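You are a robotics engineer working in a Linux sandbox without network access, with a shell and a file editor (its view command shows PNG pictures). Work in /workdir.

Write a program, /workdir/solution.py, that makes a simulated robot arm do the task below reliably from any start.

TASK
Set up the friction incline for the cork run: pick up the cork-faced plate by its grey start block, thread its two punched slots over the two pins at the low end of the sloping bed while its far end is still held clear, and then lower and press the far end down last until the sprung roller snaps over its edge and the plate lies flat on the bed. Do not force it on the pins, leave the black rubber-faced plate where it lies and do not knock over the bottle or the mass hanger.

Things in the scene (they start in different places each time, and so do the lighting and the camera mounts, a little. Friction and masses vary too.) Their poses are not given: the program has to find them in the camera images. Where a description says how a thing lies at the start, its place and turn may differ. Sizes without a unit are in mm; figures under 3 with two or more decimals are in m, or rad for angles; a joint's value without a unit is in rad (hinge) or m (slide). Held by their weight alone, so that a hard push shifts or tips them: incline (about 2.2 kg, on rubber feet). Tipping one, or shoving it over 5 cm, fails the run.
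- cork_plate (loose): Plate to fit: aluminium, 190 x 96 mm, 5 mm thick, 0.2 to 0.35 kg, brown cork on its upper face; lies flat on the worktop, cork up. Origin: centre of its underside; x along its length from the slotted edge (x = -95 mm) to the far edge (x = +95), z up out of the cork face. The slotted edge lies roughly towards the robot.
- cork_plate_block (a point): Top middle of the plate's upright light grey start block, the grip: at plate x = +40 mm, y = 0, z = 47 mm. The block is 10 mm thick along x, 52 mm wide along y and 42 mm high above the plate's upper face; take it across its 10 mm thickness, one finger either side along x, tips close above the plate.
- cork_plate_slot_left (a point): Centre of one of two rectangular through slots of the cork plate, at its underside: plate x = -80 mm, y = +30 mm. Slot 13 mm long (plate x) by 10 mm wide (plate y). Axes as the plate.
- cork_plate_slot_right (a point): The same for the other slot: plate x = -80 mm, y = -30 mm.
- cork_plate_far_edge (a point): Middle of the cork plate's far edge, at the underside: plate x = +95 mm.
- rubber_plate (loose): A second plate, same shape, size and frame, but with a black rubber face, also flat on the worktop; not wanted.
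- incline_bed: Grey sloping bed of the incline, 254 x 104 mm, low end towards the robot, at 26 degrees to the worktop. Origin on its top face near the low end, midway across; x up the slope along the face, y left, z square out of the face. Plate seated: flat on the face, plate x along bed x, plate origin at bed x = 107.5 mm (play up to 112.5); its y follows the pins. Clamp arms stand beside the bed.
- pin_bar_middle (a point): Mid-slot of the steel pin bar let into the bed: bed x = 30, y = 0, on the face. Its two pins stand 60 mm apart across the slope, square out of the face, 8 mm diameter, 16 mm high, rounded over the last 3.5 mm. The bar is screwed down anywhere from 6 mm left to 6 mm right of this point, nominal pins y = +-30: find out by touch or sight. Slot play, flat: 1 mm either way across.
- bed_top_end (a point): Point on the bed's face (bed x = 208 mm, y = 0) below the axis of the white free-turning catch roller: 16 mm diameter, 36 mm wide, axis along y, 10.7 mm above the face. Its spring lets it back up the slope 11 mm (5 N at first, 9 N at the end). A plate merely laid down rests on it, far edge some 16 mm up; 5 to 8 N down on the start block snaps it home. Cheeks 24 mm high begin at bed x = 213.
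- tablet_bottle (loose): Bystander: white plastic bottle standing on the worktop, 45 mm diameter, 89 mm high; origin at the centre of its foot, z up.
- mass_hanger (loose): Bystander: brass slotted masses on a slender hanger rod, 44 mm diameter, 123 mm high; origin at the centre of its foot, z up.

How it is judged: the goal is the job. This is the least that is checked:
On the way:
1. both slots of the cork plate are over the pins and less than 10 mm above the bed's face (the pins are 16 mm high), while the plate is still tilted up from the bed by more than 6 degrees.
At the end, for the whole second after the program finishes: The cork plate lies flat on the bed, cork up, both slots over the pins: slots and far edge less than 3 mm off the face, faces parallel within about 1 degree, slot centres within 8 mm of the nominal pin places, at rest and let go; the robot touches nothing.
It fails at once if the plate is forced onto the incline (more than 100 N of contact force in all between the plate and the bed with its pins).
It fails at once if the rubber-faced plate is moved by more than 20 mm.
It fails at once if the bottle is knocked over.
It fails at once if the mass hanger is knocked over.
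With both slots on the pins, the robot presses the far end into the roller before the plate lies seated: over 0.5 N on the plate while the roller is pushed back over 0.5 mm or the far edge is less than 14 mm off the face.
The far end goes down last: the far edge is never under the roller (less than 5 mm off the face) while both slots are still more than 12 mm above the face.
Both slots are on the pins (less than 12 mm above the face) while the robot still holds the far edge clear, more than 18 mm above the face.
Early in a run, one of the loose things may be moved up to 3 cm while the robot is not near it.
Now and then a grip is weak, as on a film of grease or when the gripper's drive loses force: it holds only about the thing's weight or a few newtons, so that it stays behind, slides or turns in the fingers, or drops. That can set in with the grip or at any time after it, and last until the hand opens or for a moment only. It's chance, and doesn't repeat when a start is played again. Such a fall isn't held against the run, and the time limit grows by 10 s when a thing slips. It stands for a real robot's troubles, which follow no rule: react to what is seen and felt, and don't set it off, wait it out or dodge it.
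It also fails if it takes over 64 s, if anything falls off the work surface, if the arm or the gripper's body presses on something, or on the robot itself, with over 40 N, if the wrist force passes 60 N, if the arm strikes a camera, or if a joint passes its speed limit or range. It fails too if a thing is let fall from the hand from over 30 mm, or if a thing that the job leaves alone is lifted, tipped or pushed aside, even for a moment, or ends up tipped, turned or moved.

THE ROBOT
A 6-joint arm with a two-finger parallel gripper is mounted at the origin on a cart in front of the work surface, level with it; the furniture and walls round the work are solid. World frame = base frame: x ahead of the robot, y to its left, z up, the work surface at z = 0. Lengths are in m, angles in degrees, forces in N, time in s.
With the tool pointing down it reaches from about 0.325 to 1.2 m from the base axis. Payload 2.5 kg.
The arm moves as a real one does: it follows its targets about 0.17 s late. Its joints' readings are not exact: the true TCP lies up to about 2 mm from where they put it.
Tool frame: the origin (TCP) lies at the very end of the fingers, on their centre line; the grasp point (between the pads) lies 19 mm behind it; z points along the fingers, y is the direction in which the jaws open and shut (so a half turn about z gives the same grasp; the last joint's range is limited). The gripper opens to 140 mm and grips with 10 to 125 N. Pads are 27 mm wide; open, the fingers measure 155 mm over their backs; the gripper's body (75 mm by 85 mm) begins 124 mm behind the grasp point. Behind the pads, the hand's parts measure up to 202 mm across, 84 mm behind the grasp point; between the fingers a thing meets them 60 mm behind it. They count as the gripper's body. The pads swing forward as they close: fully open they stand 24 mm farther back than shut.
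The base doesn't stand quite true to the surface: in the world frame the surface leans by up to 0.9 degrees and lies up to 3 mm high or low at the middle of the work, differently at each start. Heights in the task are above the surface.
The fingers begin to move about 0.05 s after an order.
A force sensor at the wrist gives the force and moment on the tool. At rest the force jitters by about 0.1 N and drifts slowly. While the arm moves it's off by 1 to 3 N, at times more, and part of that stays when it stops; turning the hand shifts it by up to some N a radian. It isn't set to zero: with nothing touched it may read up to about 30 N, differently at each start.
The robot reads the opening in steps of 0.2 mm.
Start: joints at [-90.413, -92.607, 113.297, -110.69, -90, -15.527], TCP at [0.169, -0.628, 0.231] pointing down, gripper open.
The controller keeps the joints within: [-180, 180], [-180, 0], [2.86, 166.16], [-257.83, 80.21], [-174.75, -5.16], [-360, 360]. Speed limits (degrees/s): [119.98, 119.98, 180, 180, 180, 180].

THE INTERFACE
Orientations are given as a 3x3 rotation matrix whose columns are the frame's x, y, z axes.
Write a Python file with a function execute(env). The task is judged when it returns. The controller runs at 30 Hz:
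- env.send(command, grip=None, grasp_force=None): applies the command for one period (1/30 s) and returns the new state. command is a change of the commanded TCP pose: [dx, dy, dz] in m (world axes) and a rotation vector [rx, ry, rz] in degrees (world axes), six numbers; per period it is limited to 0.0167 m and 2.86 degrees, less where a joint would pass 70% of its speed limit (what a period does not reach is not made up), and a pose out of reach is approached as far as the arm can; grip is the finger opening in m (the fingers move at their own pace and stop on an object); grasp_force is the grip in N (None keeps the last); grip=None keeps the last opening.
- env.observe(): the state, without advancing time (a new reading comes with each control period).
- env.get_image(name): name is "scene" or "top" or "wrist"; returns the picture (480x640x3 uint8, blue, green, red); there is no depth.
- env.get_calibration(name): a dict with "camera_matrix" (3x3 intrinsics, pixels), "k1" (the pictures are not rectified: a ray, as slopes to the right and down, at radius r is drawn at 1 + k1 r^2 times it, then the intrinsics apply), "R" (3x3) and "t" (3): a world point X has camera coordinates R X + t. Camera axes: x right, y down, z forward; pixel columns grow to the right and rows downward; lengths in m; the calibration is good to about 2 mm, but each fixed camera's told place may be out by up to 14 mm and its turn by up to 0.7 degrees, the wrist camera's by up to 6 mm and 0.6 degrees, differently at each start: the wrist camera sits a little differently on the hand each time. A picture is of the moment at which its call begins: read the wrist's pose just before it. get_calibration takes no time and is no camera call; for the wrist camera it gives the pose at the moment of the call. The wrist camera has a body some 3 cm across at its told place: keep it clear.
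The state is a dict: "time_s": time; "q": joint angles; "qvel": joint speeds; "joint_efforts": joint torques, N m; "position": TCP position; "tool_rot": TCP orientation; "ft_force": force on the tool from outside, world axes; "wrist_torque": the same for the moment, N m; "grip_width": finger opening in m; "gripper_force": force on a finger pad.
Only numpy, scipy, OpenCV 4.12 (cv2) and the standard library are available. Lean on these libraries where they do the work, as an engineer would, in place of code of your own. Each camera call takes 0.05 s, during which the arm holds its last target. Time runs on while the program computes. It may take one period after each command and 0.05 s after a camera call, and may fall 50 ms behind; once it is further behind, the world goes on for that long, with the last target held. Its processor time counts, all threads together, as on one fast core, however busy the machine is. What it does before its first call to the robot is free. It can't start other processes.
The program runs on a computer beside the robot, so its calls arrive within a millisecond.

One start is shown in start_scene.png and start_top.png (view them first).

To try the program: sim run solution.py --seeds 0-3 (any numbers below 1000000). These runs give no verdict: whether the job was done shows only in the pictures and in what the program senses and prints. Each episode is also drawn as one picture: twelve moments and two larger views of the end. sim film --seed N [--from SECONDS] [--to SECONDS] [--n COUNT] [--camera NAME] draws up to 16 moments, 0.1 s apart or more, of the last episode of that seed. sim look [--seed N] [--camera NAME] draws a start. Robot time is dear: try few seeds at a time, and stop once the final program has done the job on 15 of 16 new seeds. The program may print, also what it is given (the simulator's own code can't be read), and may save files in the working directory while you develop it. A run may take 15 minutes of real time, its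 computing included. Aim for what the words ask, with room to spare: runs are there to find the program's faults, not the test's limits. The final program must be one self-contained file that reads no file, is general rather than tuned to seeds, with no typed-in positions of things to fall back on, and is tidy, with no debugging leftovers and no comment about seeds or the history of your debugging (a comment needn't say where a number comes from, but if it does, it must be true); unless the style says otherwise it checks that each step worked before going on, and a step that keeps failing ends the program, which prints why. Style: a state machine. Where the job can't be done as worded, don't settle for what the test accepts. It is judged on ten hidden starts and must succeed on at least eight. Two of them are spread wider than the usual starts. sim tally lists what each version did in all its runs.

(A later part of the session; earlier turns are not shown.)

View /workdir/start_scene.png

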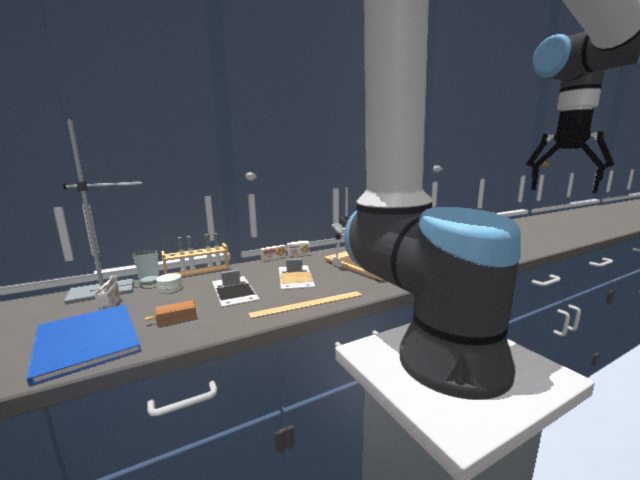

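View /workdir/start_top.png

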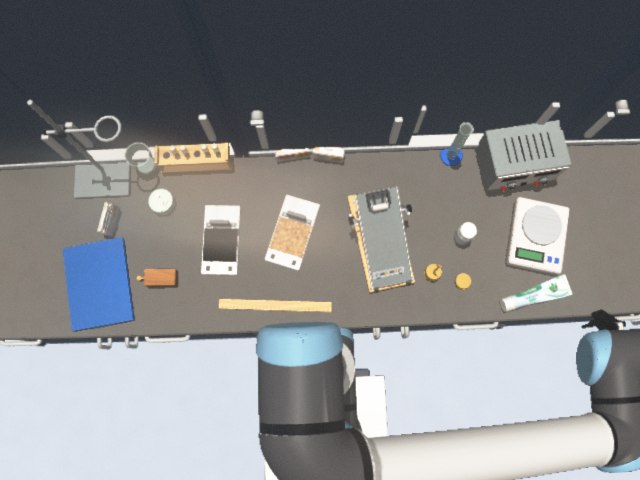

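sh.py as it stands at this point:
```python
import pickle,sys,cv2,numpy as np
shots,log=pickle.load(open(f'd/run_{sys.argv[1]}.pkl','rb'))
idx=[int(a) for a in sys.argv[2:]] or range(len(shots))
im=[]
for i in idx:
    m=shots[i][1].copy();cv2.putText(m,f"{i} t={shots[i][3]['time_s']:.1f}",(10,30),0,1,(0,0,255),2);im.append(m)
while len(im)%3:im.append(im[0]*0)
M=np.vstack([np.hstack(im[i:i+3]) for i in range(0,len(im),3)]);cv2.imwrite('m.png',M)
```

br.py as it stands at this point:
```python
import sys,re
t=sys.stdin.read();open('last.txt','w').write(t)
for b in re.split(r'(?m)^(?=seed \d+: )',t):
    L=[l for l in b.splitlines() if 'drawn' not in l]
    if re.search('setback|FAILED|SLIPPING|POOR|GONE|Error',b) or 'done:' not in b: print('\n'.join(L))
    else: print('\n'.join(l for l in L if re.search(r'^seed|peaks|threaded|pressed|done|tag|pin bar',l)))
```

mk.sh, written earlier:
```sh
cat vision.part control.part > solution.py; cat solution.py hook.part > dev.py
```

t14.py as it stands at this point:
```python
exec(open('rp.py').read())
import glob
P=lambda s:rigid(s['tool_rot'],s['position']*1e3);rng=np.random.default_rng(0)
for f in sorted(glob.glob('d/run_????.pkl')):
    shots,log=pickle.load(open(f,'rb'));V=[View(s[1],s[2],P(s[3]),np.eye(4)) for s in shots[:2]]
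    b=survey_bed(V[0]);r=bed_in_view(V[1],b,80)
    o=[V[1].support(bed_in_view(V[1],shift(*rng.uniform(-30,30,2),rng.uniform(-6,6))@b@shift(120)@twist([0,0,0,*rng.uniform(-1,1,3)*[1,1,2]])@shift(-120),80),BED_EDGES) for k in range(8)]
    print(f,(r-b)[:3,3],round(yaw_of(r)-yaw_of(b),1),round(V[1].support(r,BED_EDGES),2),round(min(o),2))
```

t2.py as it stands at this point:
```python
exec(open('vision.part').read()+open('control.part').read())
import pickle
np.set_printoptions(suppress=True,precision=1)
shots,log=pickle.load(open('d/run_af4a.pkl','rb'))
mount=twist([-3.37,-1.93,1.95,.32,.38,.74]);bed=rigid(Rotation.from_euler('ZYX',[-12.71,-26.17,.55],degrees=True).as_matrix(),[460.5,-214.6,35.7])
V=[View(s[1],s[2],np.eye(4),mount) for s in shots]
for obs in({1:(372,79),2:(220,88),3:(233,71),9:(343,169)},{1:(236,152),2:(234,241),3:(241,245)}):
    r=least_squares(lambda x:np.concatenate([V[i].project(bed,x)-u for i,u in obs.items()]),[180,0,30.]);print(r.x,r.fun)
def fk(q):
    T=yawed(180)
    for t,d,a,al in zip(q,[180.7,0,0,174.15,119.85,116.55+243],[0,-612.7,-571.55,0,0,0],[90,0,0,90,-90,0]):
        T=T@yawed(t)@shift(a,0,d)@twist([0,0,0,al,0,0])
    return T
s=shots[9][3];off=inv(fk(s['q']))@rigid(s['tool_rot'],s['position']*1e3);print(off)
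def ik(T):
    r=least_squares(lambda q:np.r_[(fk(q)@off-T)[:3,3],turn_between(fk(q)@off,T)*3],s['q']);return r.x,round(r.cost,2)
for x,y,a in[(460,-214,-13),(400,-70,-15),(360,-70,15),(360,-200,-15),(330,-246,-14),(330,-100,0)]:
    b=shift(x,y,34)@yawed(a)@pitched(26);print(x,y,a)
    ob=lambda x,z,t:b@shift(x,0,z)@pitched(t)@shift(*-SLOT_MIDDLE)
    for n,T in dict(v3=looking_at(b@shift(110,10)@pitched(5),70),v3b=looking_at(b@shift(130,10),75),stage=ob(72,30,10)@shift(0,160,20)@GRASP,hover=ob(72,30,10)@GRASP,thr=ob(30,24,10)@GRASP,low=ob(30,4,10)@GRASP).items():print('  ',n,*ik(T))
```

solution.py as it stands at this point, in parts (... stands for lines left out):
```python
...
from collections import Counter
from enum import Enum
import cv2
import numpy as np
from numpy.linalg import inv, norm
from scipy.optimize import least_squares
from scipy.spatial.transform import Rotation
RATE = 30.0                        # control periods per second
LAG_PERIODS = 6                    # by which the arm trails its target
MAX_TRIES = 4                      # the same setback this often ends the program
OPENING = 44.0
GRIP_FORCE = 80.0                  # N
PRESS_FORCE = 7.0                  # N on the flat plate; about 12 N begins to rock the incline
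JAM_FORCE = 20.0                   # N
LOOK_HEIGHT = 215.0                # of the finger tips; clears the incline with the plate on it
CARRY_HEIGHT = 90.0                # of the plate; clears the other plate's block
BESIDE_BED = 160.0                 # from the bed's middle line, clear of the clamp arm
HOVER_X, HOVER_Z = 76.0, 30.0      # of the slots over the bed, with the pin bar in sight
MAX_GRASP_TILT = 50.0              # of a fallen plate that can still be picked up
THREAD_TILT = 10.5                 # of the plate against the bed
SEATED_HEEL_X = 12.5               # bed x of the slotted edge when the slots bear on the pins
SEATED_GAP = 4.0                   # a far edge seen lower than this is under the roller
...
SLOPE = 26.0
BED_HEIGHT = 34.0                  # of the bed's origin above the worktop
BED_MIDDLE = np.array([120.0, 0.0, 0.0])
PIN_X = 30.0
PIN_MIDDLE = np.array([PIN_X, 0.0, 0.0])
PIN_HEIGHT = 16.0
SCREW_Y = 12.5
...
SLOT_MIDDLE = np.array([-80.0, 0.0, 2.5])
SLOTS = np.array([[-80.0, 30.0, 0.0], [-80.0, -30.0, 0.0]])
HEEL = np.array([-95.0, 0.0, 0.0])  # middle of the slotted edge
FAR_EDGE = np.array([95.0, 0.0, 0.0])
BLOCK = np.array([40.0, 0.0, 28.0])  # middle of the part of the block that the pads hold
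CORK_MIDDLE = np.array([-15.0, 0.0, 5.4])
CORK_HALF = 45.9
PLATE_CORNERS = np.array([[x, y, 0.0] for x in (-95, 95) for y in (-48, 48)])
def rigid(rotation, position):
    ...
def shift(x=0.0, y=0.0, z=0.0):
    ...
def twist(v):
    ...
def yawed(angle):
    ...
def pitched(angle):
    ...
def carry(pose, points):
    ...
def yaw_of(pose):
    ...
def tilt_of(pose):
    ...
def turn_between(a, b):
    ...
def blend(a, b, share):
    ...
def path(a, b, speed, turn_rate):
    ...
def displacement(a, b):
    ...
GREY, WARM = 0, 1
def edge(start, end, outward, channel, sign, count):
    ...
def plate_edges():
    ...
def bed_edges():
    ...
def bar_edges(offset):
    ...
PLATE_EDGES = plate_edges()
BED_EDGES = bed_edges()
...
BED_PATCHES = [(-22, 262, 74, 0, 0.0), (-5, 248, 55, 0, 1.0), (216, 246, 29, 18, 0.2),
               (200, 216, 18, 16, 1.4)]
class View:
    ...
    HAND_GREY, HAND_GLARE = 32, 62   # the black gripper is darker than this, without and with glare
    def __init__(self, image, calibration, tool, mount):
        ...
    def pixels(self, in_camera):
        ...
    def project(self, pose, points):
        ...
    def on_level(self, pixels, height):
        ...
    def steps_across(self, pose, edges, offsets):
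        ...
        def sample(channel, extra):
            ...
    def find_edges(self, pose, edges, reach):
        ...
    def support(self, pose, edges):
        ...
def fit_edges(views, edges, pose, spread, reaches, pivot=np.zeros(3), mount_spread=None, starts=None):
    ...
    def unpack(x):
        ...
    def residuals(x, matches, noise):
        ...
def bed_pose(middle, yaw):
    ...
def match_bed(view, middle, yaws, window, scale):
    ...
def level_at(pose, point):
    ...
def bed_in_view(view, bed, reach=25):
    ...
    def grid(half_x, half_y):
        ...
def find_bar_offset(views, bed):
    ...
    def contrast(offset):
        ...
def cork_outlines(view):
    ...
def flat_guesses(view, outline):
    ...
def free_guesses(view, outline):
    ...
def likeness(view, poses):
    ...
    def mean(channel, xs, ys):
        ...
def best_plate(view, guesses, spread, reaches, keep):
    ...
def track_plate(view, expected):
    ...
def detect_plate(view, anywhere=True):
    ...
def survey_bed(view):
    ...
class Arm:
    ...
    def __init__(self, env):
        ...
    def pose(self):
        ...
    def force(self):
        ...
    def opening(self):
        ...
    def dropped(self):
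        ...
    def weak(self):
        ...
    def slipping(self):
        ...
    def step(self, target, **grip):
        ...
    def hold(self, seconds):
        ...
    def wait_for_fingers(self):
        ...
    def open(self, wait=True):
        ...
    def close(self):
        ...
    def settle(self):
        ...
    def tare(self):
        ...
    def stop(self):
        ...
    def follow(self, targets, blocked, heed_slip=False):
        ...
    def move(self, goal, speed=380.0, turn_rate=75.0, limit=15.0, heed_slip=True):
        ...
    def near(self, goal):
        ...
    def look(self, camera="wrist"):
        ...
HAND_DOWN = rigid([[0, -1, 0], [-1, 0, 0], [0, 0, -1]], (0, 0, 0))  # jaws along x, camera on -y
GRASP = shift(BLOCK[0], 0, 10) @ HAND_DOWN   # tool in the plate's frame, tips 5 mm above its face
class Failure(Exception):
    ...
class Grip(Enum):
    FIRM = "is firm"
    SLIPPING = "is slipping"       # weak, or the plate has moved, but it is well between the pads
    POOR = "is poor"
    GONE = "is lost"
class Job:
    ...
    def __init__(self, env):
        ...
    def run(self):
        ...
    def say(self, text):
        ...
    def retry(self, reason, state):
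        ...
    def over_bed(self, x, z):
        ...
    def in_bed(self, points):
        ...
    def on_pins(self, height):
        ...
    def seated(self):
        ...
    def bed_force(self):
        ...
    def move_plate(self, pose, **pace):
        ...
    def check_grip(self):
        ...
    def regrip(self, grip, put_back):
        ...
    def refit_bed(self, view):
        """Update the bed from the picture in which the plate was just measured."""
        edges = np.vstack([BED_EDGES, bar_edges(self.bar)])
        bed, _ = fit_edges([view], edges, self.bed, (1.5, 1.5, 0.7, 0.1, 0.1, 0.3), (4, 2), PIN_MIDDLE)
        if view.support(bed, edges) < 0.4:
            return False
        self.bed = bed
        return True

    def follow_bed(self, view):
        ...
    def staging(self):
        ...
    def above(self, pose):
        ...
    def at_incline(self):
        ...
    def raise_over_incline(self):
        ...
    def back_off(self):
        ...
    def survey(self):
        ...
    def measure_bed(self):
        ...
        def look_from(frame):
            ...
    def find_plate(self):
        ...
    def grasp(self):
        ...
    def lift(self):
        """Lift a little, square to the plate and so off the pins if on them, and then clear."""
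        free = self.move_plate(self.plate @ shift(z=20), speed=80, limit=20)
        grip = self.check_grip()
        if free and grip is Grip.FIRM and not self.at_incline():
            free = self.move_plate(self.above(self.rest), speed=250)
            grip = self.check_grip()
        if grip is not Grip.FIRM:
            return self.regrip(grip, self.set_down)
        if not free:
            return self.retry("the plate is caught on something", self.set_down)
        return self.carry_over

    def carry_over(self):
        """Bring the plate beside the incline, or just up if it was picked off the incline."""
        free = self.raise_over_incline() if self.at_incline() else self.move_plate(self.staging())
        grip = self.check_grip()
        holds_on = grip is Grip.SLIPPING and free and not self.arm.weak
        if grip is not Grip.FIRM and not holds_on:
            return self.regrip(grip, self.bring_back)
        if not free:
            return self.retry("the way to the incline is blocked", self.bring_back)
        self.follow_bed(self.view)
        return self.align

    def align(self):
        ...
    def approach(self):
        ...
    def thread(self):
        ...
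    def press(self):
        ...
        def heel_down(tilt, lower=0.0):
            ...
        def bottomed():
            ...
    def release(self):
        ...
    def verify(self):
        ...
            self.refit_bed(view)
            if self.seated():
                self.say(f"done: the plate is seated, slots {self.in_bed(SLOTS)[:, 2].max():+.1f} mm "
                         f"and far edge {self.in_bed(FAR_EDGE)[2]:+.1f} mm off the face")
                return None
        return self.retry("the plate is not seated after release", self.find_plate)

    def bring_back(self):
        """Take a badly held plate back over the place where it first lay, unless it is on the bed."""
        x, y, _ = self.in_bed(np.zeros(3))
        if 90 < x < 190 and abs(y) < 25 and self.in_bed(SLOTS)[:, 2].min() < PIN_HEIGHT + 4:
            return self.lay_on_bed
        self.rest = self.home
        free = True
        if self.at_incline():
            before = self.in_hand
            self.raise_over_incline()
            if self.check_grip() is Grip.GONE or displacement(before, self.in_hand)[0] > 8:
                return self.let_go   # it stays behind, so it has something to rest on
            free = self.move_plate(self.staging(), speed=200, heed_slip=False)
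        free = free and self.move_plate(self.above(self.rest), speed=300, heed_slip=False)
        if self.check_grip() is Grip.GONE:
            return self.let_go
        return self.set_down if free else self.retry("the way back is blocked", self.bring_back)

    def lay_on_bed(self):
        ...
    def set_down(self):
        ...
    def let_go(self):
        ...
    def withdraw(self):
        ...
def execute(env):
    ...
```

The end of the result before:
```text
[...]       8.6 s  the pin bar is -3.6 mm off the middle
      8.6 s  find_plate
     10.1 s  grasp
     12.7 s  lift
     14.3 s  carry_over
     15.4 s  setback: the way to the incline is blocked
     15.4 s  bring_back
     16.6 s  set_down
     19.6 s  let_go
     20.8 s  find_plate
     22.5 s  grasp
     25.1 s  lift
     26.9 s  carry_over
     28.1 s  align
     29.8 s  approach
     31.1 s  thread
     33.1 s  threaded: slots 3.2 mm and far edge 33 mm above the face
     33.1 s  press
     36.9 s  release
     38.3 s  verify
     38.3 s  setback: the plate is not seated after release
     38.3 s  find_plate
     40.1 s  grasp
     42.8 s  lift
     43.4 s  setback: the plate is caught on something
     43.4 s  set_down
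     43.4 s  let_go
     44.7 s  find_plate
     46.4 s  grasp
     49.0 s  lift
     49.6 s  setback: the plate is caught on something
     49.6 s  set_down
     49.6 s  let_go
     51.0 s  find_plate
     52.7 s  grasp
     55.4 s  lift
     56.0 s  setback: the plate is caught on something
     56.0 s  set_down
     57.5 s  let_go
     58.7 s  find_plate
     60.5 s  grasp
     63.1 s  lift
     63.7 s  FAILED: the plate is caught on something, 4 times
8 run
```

```bash
cd /workdir; cp dev.py dv.py; cat >> dv.py <<'E'
_v = Job.verify
def verify(self):
    r = _v(self); print('verify', self.in_bed(SLOTS).round(1).tolist(), self.in_bed(FAR_EDGE).round(1)); return r
Job.verify = verify
MAX_TRIES = 2
E
sim run dv.py --seeds 4007 | tee o.txt | grep -v 'bed seen'; python3 sh.py $(grep -oP 'tag \K\w+' o.txt) 9 10 11 12 13 14 15 16 17
```

View /workdir/m.png

```text
seed 4007: ran (26.22 s, 0.68 s of it while the program computed)
  peaks (forces smoothed over 0.04 s; joint_speed as a share of its limit): {'wrist_N': 7.72, 'joint_speed': 0.45}
  printed:
      0.0 s  survey
      0.1 s  measure_bed
      7.9 s  the pin bar is -3.6 mm off the middle
      7.9 s  find_plate
      9.3 s  grasp
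             12.0 FIRM [ 0.5  0.1 -0.5] [-0.   0.3 -0.2] sup 0.97 w 7.6 gf 80 slot [ -1.2 257.3 -40.2] far -118.9 F [ 1.6 -0.3  4.1]
     12.0 s  lift
             12.7 FIRM [ 0.6  0.1 -0.7] [-0.1  0.2 -0.2] sup 0.96 w 7.6 gf 79 slot [  7.4 257.4 -23.1] far -101.4 F [-1.1 -0.2 -2.2]
             13.6 FIRM [ 0.7  0.1 -0.6] [-0.1  0.2 -0.2] sup 0.97 w 7.6 gf 79 slot [ 37.4 257.5  40.6] far -37.4 F [-1.2 -0.1 -2.2]
     13.6 s  carry_over
             14.8 FIRM [ 0.6  0.1 -0.5] [-0.1  0.1 -0.2] sup 0.96 w 7.6 gf 79 slot [ 72.2 156.5  49.5] far 81.3 F [-0.9 -0.3 -1.9]
     14.8 s  align
             16.5 FIRM [ 0.5  0.1 -0.5] [-0.1  0.  -0.2] sup 0.97 w 7.6 gf 79 slot [76.1 -3.2 29.8] far 61.9 F [-1.1 -0.2 -1.8]
     16.5 s  approach
             17.8 FIRM [ 0.5  0.1 -0.5] [-0.1 -0.  -0.2] sup 0.96 w 7.6 gf 79 slot [30.3 -3.5 23.9] far 55.7 F [-0.9 -0.5 -1.9]
     17.8 s  thread
             19.8 FIRM [0.1 0.1 0. ] [-0.1  0.7 -0.2] sup 0.87 w 7.6 gf 79 slot [29.7 -3.6  3.1] far 32.9 F [0.9 0.1 4. ]
     19.8 s  threaded: slots 3.1 mm and far edge 33 mm above the face
     19.8 s  press
             23.5 FIRM [-0.3  0.3 -0.6] [-0.3  1.4 -0.2] sup 0.87 w 7.6 gf 79 slot [27.3 -3.7  0.1] far -2.1 F [0.9 1.  7.8]
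             pressed: Fmin [-3.4 -1.5 -0.6] Fmax [1.8 1.1 9. ] min far z -0.3 seen far -2.1
     23.5 s  release
     24.8 s  verify
     24.8 s  done: the plate is seated, slots +0.7 mm and far edge -0.9 mm off the face
    verify [[27.4, 25.2, 0.2], [27.6, -34.8, 0.7]] [202.5  -4.1  -0.9]
    tag 2b44 max q3 157.3 end 24.8083
seed 4007 drawn, picture: /workdir/pics/film_69_4007.png
1 run
Traceback (most recent call last):
  File "/workdir/sh.py", line 6, in <module>
    m=shots[i][1].copy();cv2.putText(m,f"{i} t={shots[i][3]['time_s']:.1f}",(10,30),0,1,(0,0,255),2);im.append(m)
      ~~~~~^^^
IndexError: list index out of range
```

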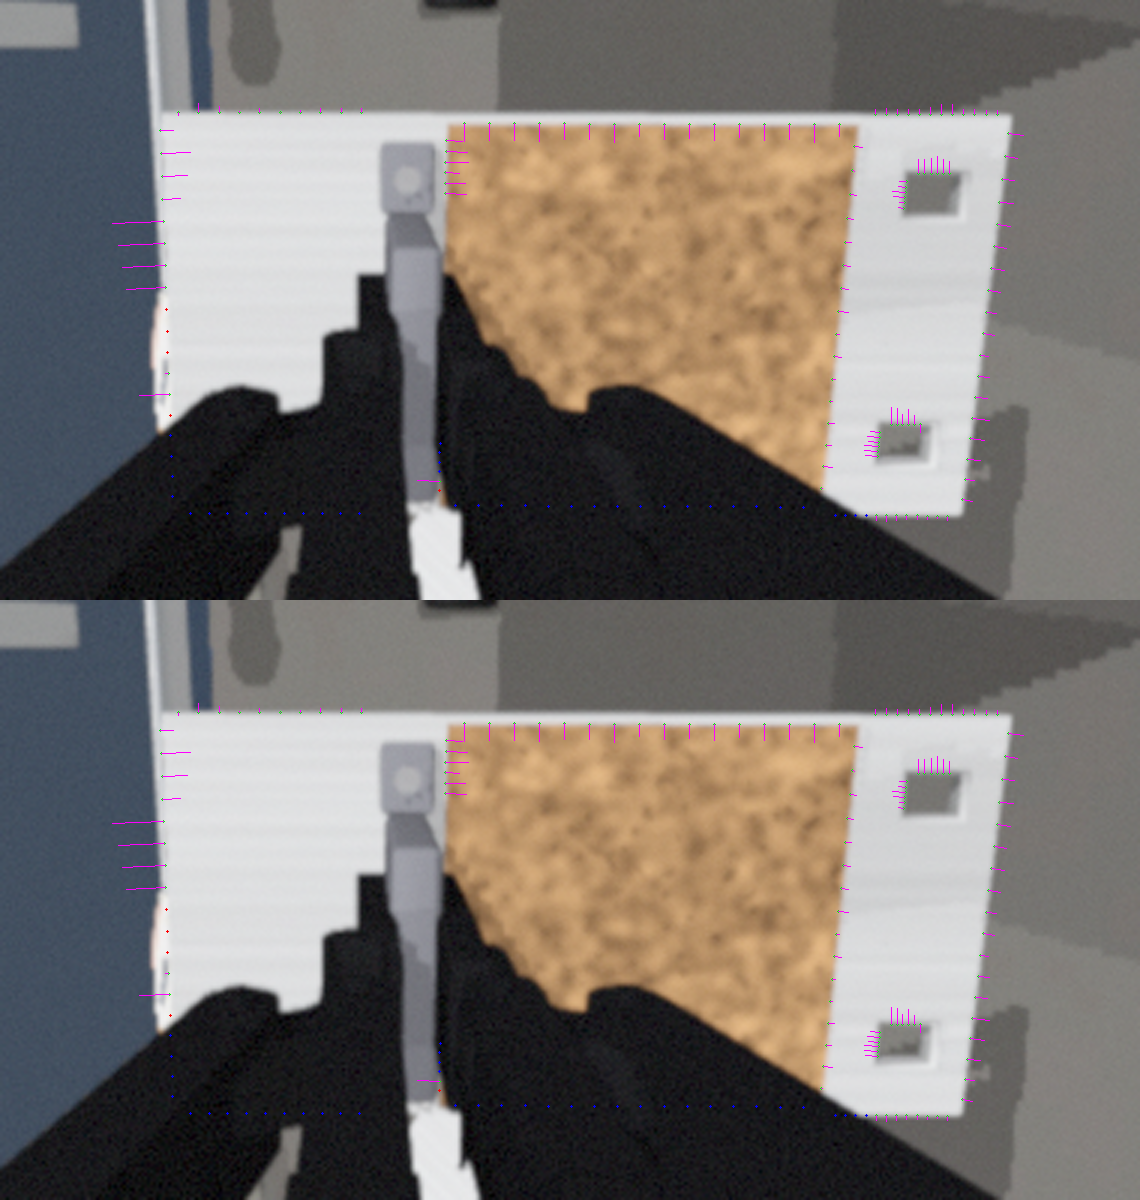

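```bash
cd /workdir; grep 'seed 4007 drawn' l1.txt; cat > t18.py <<'E'
exec(open('rp.py').read())
import glob,io,contextlib
rng=np.random.default_rng(0)
for f in sorted(glob.glob('d/run_????.pkl')):
    tag=f[6:10]
    if tag in('5f0b','3eb1','be4a','871b','db45','b5e6'):continue
    with contextlib.redirect_stdout(io.StringIO()): shots,log,V,bed,m,P=load(tag)
    bar=find_bar_offset(V[1:5],bed);E=np.vstack([BED_EDGES,bar_edges(bar)]);A=[];B=[]
    for k in range(8):
        e=bed@shift(107.5,bar)@twist(rng.normal(size=6)*[.5,.5,.8,.4,.6,.2]);p=track_plate(V[-1],e)
        b=fit_edges([V[-1]],E,bed@twist(rng.normal(size=6)*[.3,.3,.3,0,0,.05]),(1.5,1.5,.7,.1,.1,.3),(4,2),PIN_MIDDLE)[0]
        g=lambda b:np.r_[abs(carry(inv(b)@p,SLOTS)[:,:2].mean(0)-(27.5,bar)),carry(inv(b)@p,SLOTS)[:,2].max(),carry(inv(b)@p,FAR_EDGE)[2]]
        A.append(g(bed));B.append(g(b))
    print(tag,round(bar,1),'no refit',np.max(A,0),'refit',np.max(B,0))
E
python3 t18.py; cp $(grep -oP 'seed 4007 drawn, picture: \K\S+' l1.txt) m.png
```

View /workdir/m.png

```text
seed 4007 drawn, picture: /workdir/pics/film_68_4007.png
06c2 2.1 no refit [ 0.5   0.48 -0.14 -1.06] refit [ 0.17  0.19 -0.27 -1.21]
1527 0.1 no refit [ 1.09  0.08 -0.1  -0.64] refit [ 0.41  0.2  -0.16 -0.73]
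1775 -2.3 no refit [ 0.17  0.1  -0.04 -0.06] refit [0.14 0.21 0.07 0.03]
2b44 -3.6 no refit [ 0.32  0.66  0.56 -0.99] refit [ 0.28  3.8   0.82 -0.64]
30cc -5.0 no refit [0.39 0.35 0.12 0.22] refit [0.82 0.44 0.65 0.55]
3fb3 2.5 no refit [ 0.07  0.51 -0.01 -0.18] refit [ 0.17  0.53  0.15 -0.08]
821c -4.2 no refit [ 0.1   0.12 -0.17 -1.55] refit [ 0.27  0.32  0.34 -0.96]
94da -1.8 no refit [ 0.07  0.06 -0.22 -1.23] refit [ 0.29  0.31 -0.16 -1.12]
9926 -2.4 no refit [ 0.24  0.86 -0.4  -2.12] refit [ 0.38  0.69 -0.3  -2.14]
a897 2.9 no refit [0.43 0.26 0.12 0.39] refit [0.44 0.23 0.5  0.78]
ad08 4.2 no refit [ 0.27  0.16  0.34 -0.03] refit [ 0.59  0.34  0.31 -0.12]
ad43 -1.5 no refit [ 0.07  0.74 -0.12 -0.92] refit [ 0.05  0.67 -0.02 -0.76]
ad83 4.4 no refit [ 1.12  0.52 -0.12 -1.07] refit [ 0.1   0.48  0.17 -0.79]
c385 5.9 no refit [ 0.03  0.55 -0.17 -1.09] refit [ 0.06  0.15 -0.23 -1.28]
d90f 5.7 no refit [ 0.35  0.47 -0.34 -0.97] refit [ 0.14  0.11 -0.65 -1.36]
f46a -1.2 no refit [ 1.83  1.65  0.22 -0.71] refit [ 0.16  1.06  0.31 -0.78]
```

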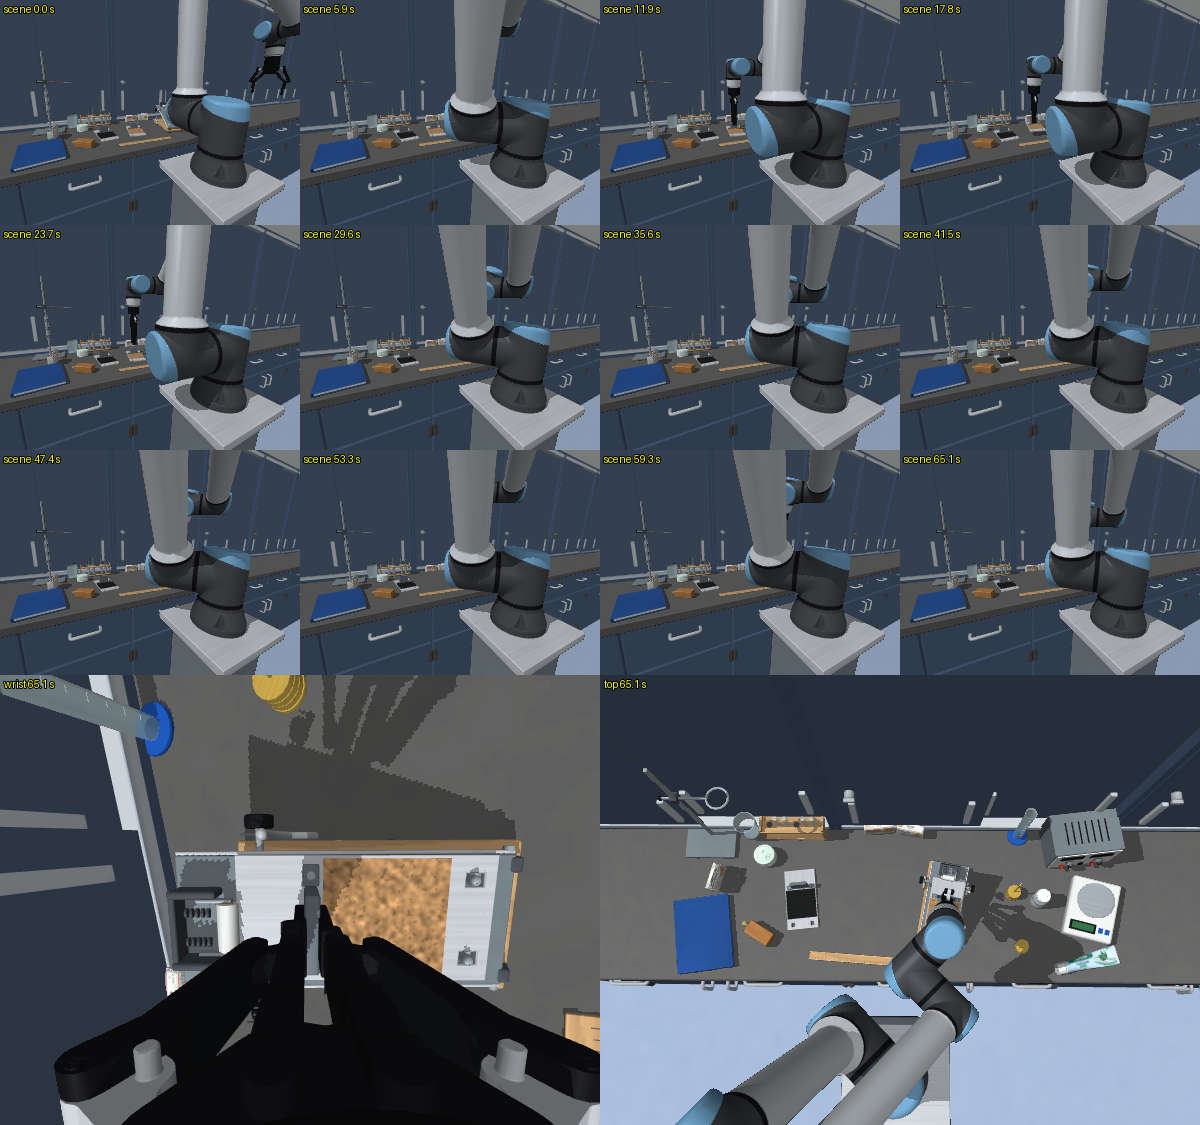

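```bash
cd /workdir; python3 - <<'E'
c=open('control.part').read()
def rep(a,b):
    global c
    assert c.count(a)==1,a
    c=c.replace(a,b)
rep('''        edges = np.vstack([BED_EDGES, bar_edges(self.bar)])
''','''        edges = np.vstack([BED_EDGES, bar_edges(self.bar)])
        cover = cv2.convexHull(view.project(self.plate @ shift(z=5), PLATE_CORNERS).astype(np.float32))
        edges = edges[[cv2.pointPolygonTest(cover, pixel, True) < -4
                       for pixel in view.project(self.bed, edges[:, :3]).tolist()]]
''')
rep('"""Update the bed from the picture in which the plate was just measured."""','"""Update the bed from what shows of it around the plate that was just measured."""')
a=c.index('    def verify');b=c.index('    def bring_back')
c=c[:a]+'''    def verify(self):
        """Look at the released plate, and once more clear of the fingers before doubting it."""
        for viewpoint in (self.arm.target, self.bed @ shift(135, 70, 100) @ HAND_DOWN):
            self.arm.move(viewpoint)
            plate = track_plate(self.arm.look(), self.plate)
            if plate is None:
                continue
            self.plate = plate
            if self.seated():
                self.say(f"done: the plate is seated, slots {self.in_bed(SLOTS)[:, 2].max():+.1f} mm "
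                         f"and far edge {self.in_bed(FAR_EDGE)[2]:+.1f} mm off the face")
                return None
        return self.retry("the plate is not seated after release", self.find_plate)

'''+c[b:]
rep("the way to the incline is blocked","the carry was halted by a push or a brief slip")
rep("the plate is caught on something","the lift was halted by a catch or a brief slip")
open('control.part','w').write(c)
E
sh mk.sh; cat > t19.py <<'E'
exec(open('rp.py').read())
import glob,io,contextlib
rng=np.random.default_rng(0)
for f in sorted(glob.glob('d/run_????.pkl')):
    tag=f[6:10]
    if tag in('5f0b','3eb1','be4a','871b','db45','b5e6','d90f'):continue
    with contextlib.redirect_stdout(io.StringIO()): shots,log,V,bed,m,P=load(tag)
    j=Job.__new__(Job);j.bar=find_bar_offset(V[1:5],bed);v=V[-5];j.plate=track_plate(v,v.tool@inv(GRASP));A=[];ok=[]
    for k in range(10):
        j.bed=bed@twist(rng.normal(size=6)*[.8,.8,.3,0,0,.1]);ok.append(j.refit_bed(v));A.append(carry(inv(bed)@j.bed,PIN_MIDDLE)-PIN_MIDDLE)
    print(tag,round(j.bar,1),all(ok),np.mean(A,0),np.ptp(A,axis=0))
E
python3 t19.py; md5sum solution.py; sim run solution.py --seeds 5000-5007 | python3 br.py; cp last.txt l1.txt
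```

```text
06c2 2.1 True [0.89 0.08 0.94] [0.18 0.05 0.32]
1527 0.1 True [1.56 1.26 0.32] [0.15 0.07 0.29]
1775 -2.3 True [-0.02 -0.29  0.18] [0.28 0.1  0.55]
2b44 -3.6 True [ 0.19 -0.01  0.32] [0.16 0.11 0.32]
30cc -5.0 True [ 0.04  0.21 -0.19] [0.24 0.1  0.47]
3fb3 2.5 True [0.16 0.21 0.11] [0.08 0.03 0.15]
821c -4.2 True [ 0.19  0.15 -0.29] [0.32 0.19 0.6 ]
94da -1.8 True [0.09 0.01 0.06] [0.2  0.07 0.39]
9926 -2.4 True [0.04 0.03 0.16] [0.21 0.12 0.42]
a897 2.9 True [0.66 0.41 0.18] [0.11 0.05 0.24]
ad08 4.2 True [0.25 0.35 0.29] [0.07 0.03 0.14]
ad43 -1.5 True [ 0.07 -0.07  0.03] [0.31 0.13 0.58]
ad83 4.4 True [1.24 0.45 0.25] [0.17 0.07 0.34]
c385 5.9 True [ 0.23 -0.16  0.24] [0.08 0.03 0.16]
f46a -1.2 True [1.6  1.93 1.  ] [0.3  0.12 0.55]
c85d3b1876151416903f635d07e4cf6f  solution.py

seed 5000: ran (26.81 s, 0.97 s of it while the program computed)
  peaks (forces smoothed over 0.04 s; joint_speed as a share of its limit): {'wrist_N': 12.52, 'joint_speed': 0.44}
      8.0 s  the pin bar is -3.8 mm off the middle
     20.1 s  threaded: slots 2.8 mm and far edge 33 mm above the face
     25.5 s  done: the plate is seated, slots -0.5 mm and far edge -1.6 mm off the face
seed 5001: ran (33.39 s, 1.26 s of it while the program computed)
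  peaks (forces smoothed over 0.04 s; joint_speed as a share of its limit): {'wrist_N': 10.22, 'joint_speed': 0.59}
  printed:
      0.0 s  survey
      0.1 s  measure_bed
      8.0 s  setback: the incline moved while it was measured
      8.0 s  measure_bed
     13.1 s  the pin bar is +1.6 mm off the middle
     13.1 s  find_plate
     15.5 s  grasp
     18.1 s  lift
     19.7 s  carry_over
     21.7 s  align
     23.3 s  approach
     24.6 s  thread
     26.6 s  threaded: slots 3.0 mm and far edge 33 mm above the face
     26.6 s  press
     30.2 s  release
     31.5 s  verify
     32.0 s  done: the plate is seated, slots -0.7 mm and far edge -3.6 mm off the face
seed 5002: ran (27.72 s, 1.25 s of it while the program computed)
  peaks (forces smoothed over 0.04 s; joint_speed as a share of its limit): {'wrist_N': 7.45, 'joint_speed': 0.45}
      8.3 s  the pin bar is -0.4 mm off the middle
     20.7 s  threaded: slots 3.1 mm and far edge 32 mm above the face
     26.4 s  done: the plate is seated, slots -0.5 mm and far edge -3.0 mm off the face
seed 5003: ran (26.55 s, 1.02 s of it while the program computed)
  peaks (forces smoothed over 0.04 s; joint_speed as a share of its limit): {'wrist_N': 11.19, 'joint_speed': 0.44}
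      8.4 s  the pin bar is -0.8 mm off the middle
     20.0 s  threaded: slots 2.5 mm and far edge 33 mm above the face
     25.2 s  done: the plate is seated, slots -0.4 mm and far edge -1.1 mm off the face
seed 5004: ran (34.27 s, 1.1 s of it while the program computed)
  peaks (forces smoothed over 0.04 s; joint_speed as a share of its limit): {'wrist_N': 8.23, 'joint_speed': 0.68}
  printed:
      0.0 s  survey
      0.1 s  measure_bed
      7.9 s  the pin bar is -1.2 mm off the middle
      7.9 s  find_plate
     10.4 s  grasp
     13.1 s  lift
     13.5 s  setback: the grip is slipping
     13.5 s  set_down
     13.5 s  let_go
     14.7 s  find_plate
     16.4 s  grasp
     19.1 s  lift
     20.8 s  carry_over
     22.7 s  align
     24.2 s  approach
     25.5 s  thread
     27.6 s  threaded: slots 2.3 mm and far edge 33 mm above the face
     27.6 s  press
     31.1 s  release
     32.4 s  verify
     32.9 s  done: the plate is seated, slots -0.7 mm and far edge -1.7 mm off the face
seed 5005: ran (28.5 s, 1.13 s of it while the program computed)
  peaks (forces smoothed over 0.04 s; joint_speed as a share of its limit): {'wrist_N': 9.12, 'joint_speed': 0.44}
      8.4 s  the pin bar is +5.0 mm off the middle
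     21.8 s  threaded: slots 2.1 mm and far edge 32 mm above the face
     27.1 s  done: the plate is seated, slots -1.0 mm and far edge -2.7 mm off the face
seed 5006: ran (27.9 s, 1.17 s of it while the program computed)
  peaks (forces smoothed over 0.04 s; joint_speed as a share of its limit): {'wrist_N': 9.83, 'joint_speed': 0.52}
      8.3 s  the pin bar is -0.4 mm off the middle
     21.4 s  threaded: slots 2.8 mm and far edge 33 mm above the face
     26.6 s  done: the plate is seated, slots -0.5 mm and far edge -1.5 mm off the face
seed 5007: ran (27.02 s, 0.76 s of it while the program computed)
  peaks (forces smoothed over 0.04 s; joint_speed as a share of its limit): {'wrist_N': 10.58, 'joint_speed': 0.46}
      8.5 s  the pin bar is -2.3 mm off the middle
     20.6 s  threaded: slots 2.3 mm and far edge 31 mm above the face
     25.7 s  done: the plate is seated, slots -0.8 mm and far edge -1.7 mm off the face
```

```bash
cd /workdir; md5sum solution.py; sim run solution.py --seeds 5008-5015 | python3 br.py | grep -E '^seed|peaks|setback|FAILED|threaded|done|moved'; python3 - <<'E'
import cv2,re,numpy as np
f=re.findall(r'picture: (\S+)',open('/workdir/l1.txt').read()+open('/workdir/last.txt').read())
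I=[cv2.imread(x) for x in f]
im=[np.vstack([x[805:1005,150:540],x[830:1000,740:1130]]) for x in I]
cv2.imwrite('/workdir/m.png',cv2.resize(np.vstack([np.hstack(im[i:i+4]) for i in range(0,16,4)]),None,fx=1.25,fy=1.25,interpolation=cv2.INTER_CUBIC))
E
sim tally | tail -12; grep -n -i -E 'seed|open\(|pickle' solution.py
```

View /workdir/m.png

```text
c85d3b1876151416903f635d07e4cf6f  solution.py
seed 5008: ran (28.82 s, 1.12 s of it while the program computed)
  peaks (forces smoothed over 0.04 s; joint_speed as a share of its limit): {'wrist_N': 12.29, 'joint_speed': 0.48}
     22.2 s  threaded: slots 2.4 mm and far edge 32 mm above the face
     27.5 s  done: the plate is seated, slots -0.6 mm and far edge -2.5 mm off the face
seed 5009: ran (27.92 s, 1.05 s of it while the program computed)
  peaks (forces smoothed over 0.04 s; joint_speed as a share of its limit): {'wrist_N': 8.27, 'joint_speed': 0.48}
     21.3 s  threaded: slots 2.4 mm and far edge 31 mm above the face
     26.6 s  done: the plate is seated, slots -0.5 mm and far edge -1.7 mm off the face
seed 5010: ran (28.06 s, 0.62 s of it while the program computed)
  peaks (forces smoothed over 0.04 s; joint_speed as a share of its limit): {'wrist_N': 11.79, 'joint_speed': 0.43}
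     21.3 s  threaded: slots 3.0 mm and far edge 33 mm above the face
     26.7 s  done: the plate is seated, slots -0.1 mm and far edge -0.8 mm off the face
seed 5011: ran (28.41 s, 1.51 s of it while the program computed)
  peaks (forces smoothed over 0.04 s; joint_speed as a share of its limit): {'wrist_N': 13.0, 'joint_speed': 0.51}
     21.9 s  threaded: slots 2.5 mm and far edge 32 mm above the face
     27.1 s  done: the plate is seated, slots -0.8 mm and far edge -1.4 mm off the face
seed 5012: ran (27.47 s, 0.68 s of it while the program computed)
  peaks (forces smoothed over 0.04 s; joint_speed as a share of its limit): {'wrist_N': 8.21, 'joint_speed': 0.44}
     20.6 s  threaded: slots 2.5 mm and far edge 32 mm above the face
     26.1 s  done: the plate is seated, slots -0.5 mm and far edge -2.7 mm off the face
seed 5013: ran (26.79 s, 1.06 s of it while the program computed)
  peaks (forces smoothed over 0.04 s; joint_speed as a share of its limit): {'wrist_N': 8.75, 'joint_speed': 0.44}
     20.2 s  threaded: slots 3.0 mm and far edge 33 mm above the face
     25.4 s  done: the plate is seated, slots -0.3 mm and far edge -0.8 mm off the face
seed 5014: ran (28.41 s, 1.01 s of it while the program computed)
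  peaks (forces smoothed over 0.04 s; joint_speed as a share of its limit): {'wrist_N': 9.9, 'joint_speed': 0.43}
     21.7 s  threaded: slots 3.1 mm and far edge 33 mm above the face
     27.0 s  done: the plate is seated, slots -0.4 mm and far edge -0.7 mm off the face
seed 5015: ran (26.57 s, 0.71 s of it while the program computed)
  peaks (forces smoothed over 0.04 s; joint_speed as a share of its limit): {'wrist_N': 8.67, 'joint_speed': 0.46}
     19.9 s  threaded: slots 2.6 mm and far edge 32 mm above the face
     25.2 s  done: the plate is seated, slots -0.4 mm and far edge -1.5 mm off the face
version 9, dv.py: 1 runs, on seeds 11; peak wrist force 11 N, highest fall 0 mm, largest shift of a thing to be left alone 0 mm
version 10, dev.py: 8 runs, on seeds 100-107; peak wrist force 16 N, highest fall 0 mm, largest shift of a thing to be left alone 0 mm
version 11, inj.py: 4 runs, on seeds 100-103; peak wrist force 11 N, highest fall 1 mm, largest shift of a thing to be left alone 0 mm
version 12, inj.py: 3 runs, on seeds 101-103; peak wrist force 15 N, highest fall 2 mm, largest shift of a thing to be left alone 0 mm
version 13, inj.py: 1 runs, on seeds 104; peak wrist force 8 N, highest fall 0 mm, largest shift of a thing to be left alone 0 mm
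version 14, dev.py: 3 runs, on seeds 45,70,76; peak wrist force 10 N, highest fall 0 mm, largest shift of a thing to be left alone 0 mm
version 15, solution.py: 8 runs, on seeds 2000-2007; peak wrist force 10 N, highest fall 0 mm, largest shift of a thing to be left alone 0 mm
version 16, solution.py: 8 runs, on seeds 3000-3007; peak wrist force 19 N, highest fall 43 mm, largest shift of a thing to be left alone 0 mm
version 17, dv.py: 1 runs, on seeds 3002; peak wrist force 7 N, highest fall 0 mm, largest shift of a thing to be left alone 0 mm
version 18, solution.py: 9 runs, on seeds 3002,4000-4007; peak wrist force 23 N, highest fall 0 mm, largest shift of a thing to be left alone 0 mm
version 19, dv.py: 1 runs, on seeds 4007; peak wrist force 8 N, highest fall 0 mm, largest shift of a thing to be left alone 0 mm
version 20, solution.py as it stands: 16 runs, on seeds 5000-5015; peak wrist force 13 N, highest fall 0 mm, largest shift of a thing to be left alone 0 mm
524:    def open(self, wait=True):
759:        self.arm.open(wait=False)
1012:        self.arm.open()
```

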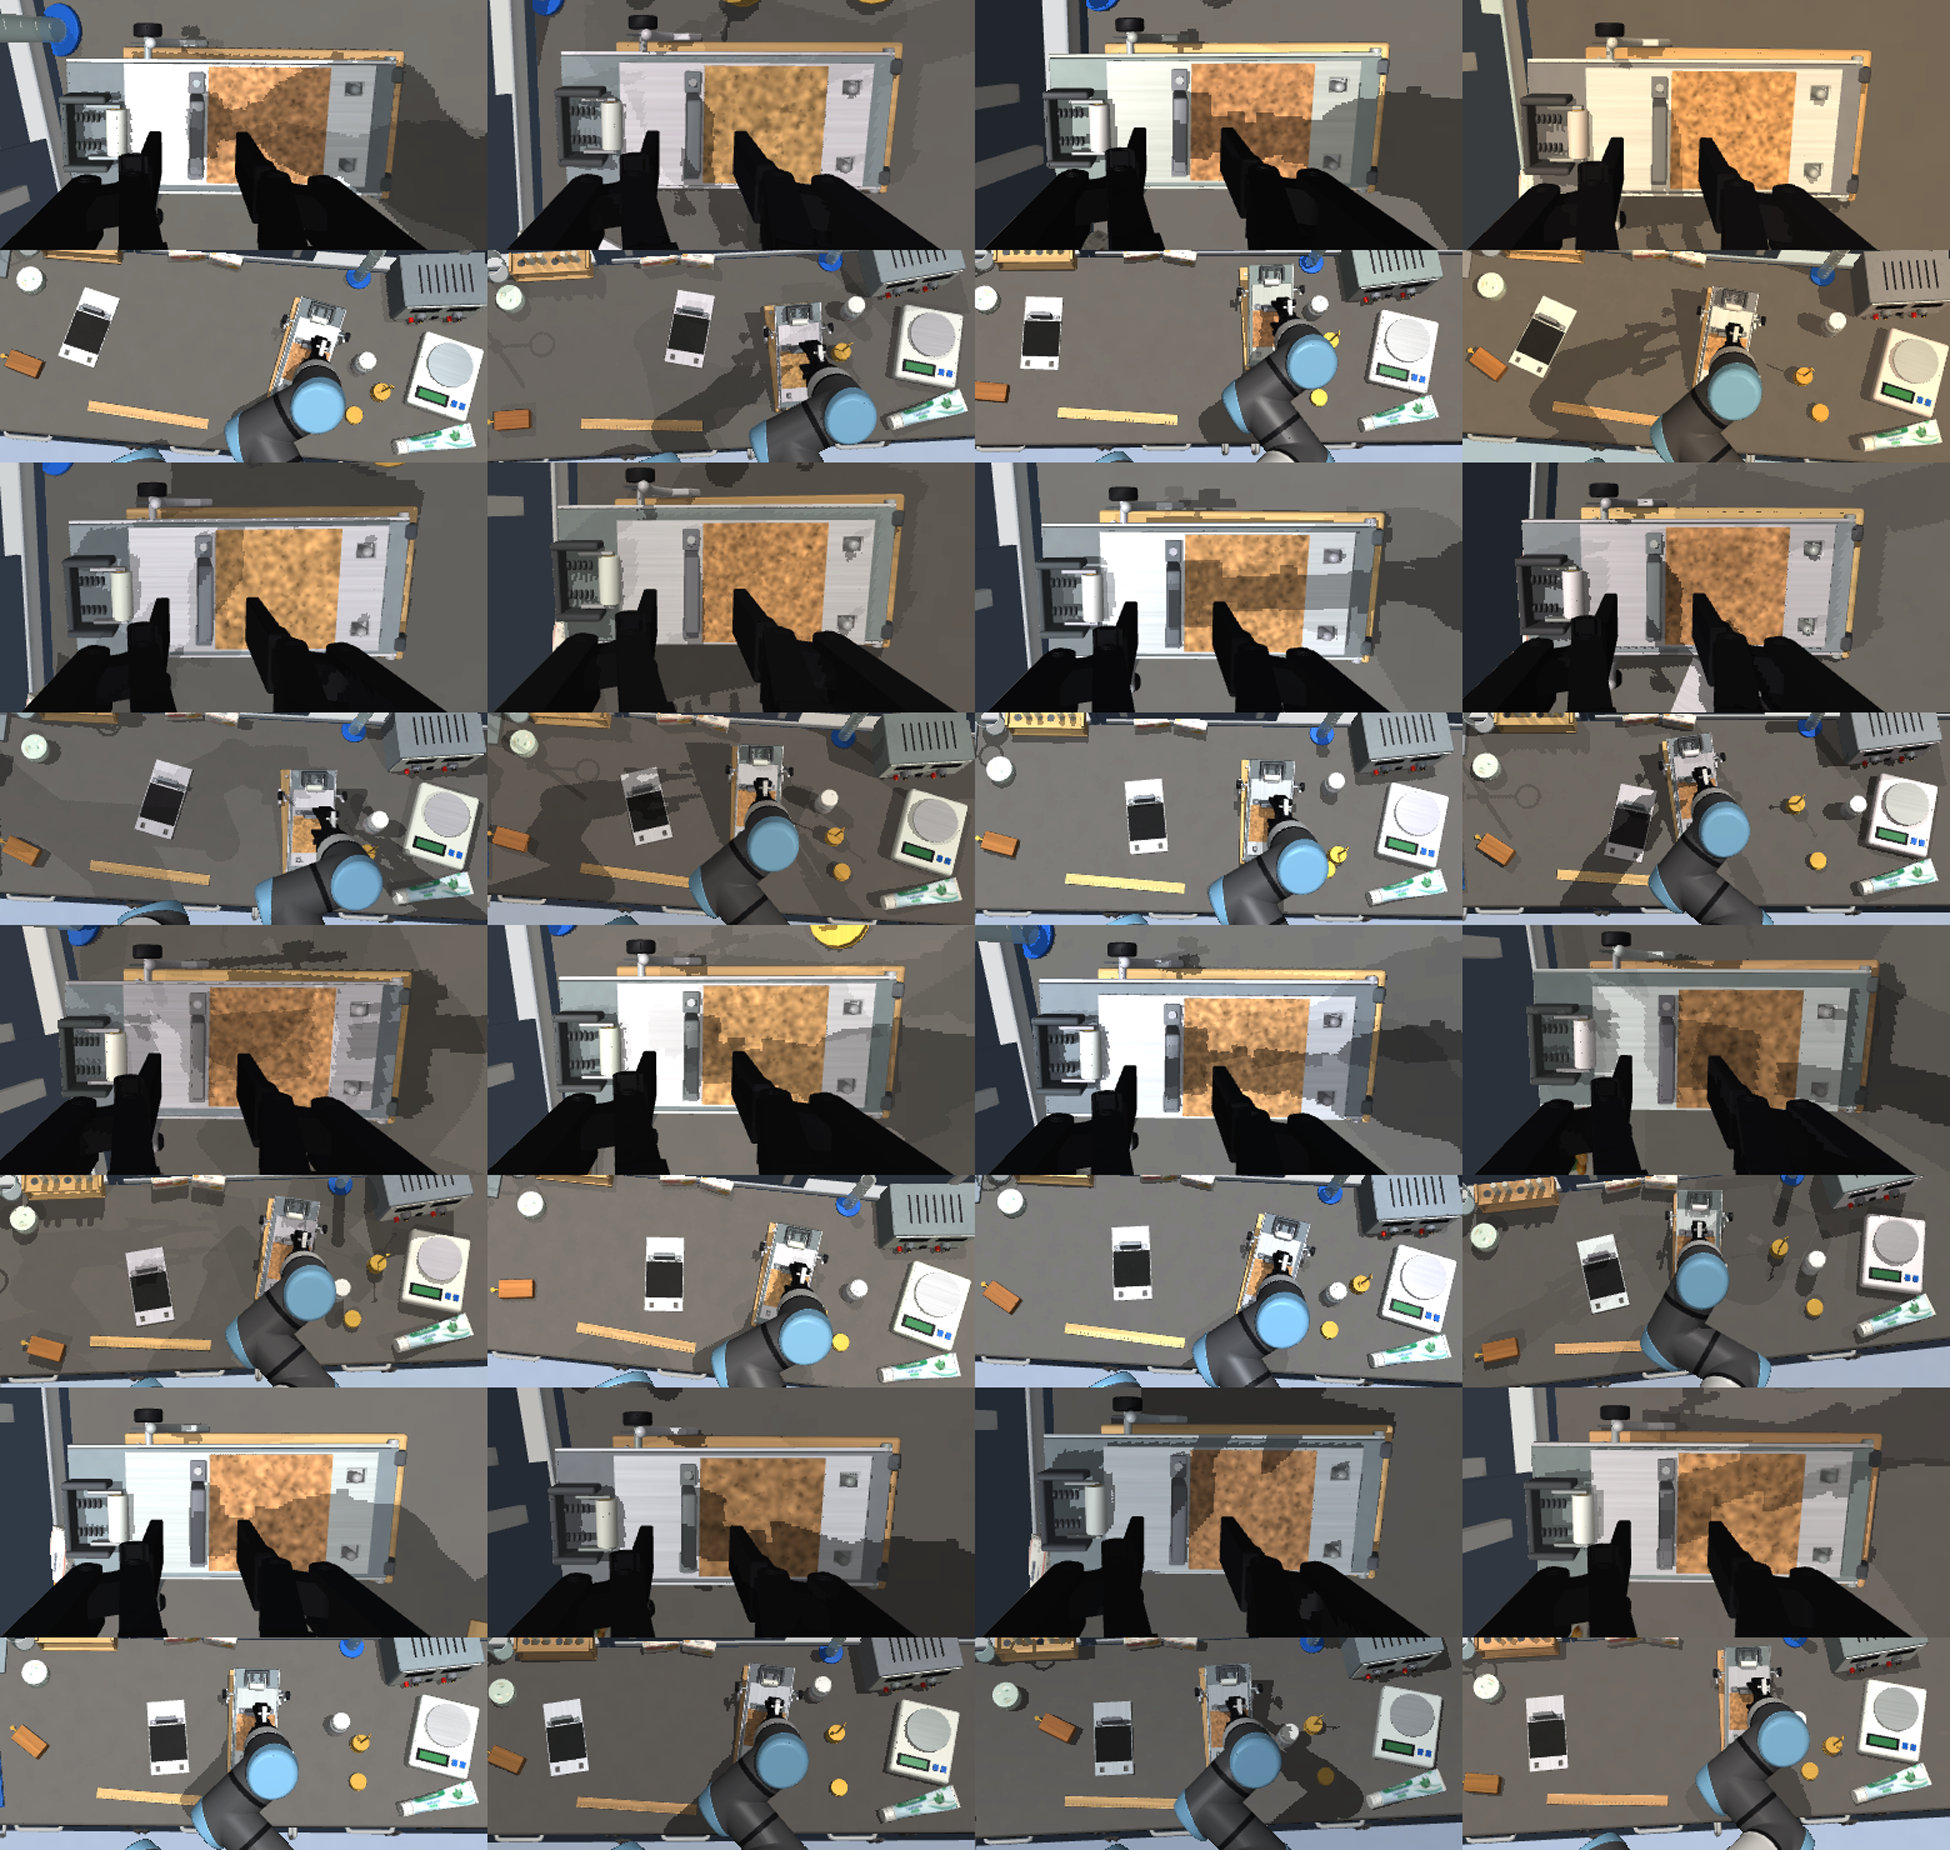

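```bash
cd /workdir; sim tally | head -10; wc -l solution.py; grep -c 'def ' solution.py; grep -oP '^\s*def \K\w+' solution.py | sort | uniq -d; md5sum solution.py
```

```text
versions 1-8: 22 runs
version 9, dv.py: 1 runs, on seeds 11; peak wrist force 11 N, highest fall 0 mm, largest shift of a thing to be left alone 0 mm
version 10, dev.py: 8 runs, on seeds 100-107; peak wrist force 16 N, highest fall 0 mm, largest shift of a thing to be left alone 0 mm
version 11, inj.py: 4 runs, on seeds 100-103; peak wrist force 11 N, highest fall 1 mm, largest shift of a thing to be left alone 0 mm
version 12, inj.py: 3 runs, on seeds 101-103; peak wrist force 15 N, highest fall 2 mm, largest shift of a thing to be left alone 0 mm
version 13, inj.py: 1 runs, on seeds 104; peak wrist force 8 N, highest fall 0 mm, largest shift of a thing to be left alone 0 mm
version 14, dev.py: 3 runs, on seeds 45,70,76; peak wrist force 10 N, highest fall 0 mm, largest shift of a thing to be left alone 0 mm
version 15, solution.py: 8 runs, on seeds 2000-2007; peak wrist force 10 N, highest fall 0 mm, largest shift of a thing to be left alone 0 mm
version 16, solution.py: 8 runs, on seeds 3000-3007; peak wrist force 19 N, highest fall 43 mm, largest shift of a thing to be left alone 0 mm
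version 17, dv.py: 1 runs, on seeds 3002; peak wrist force 7 N, highest fall 0 mm, largest shift of a thing to be left alone 0 mm
1018 solution.py
102
__init__
c85d3b1876151416903f635d07e4cf6f  solution.py
```

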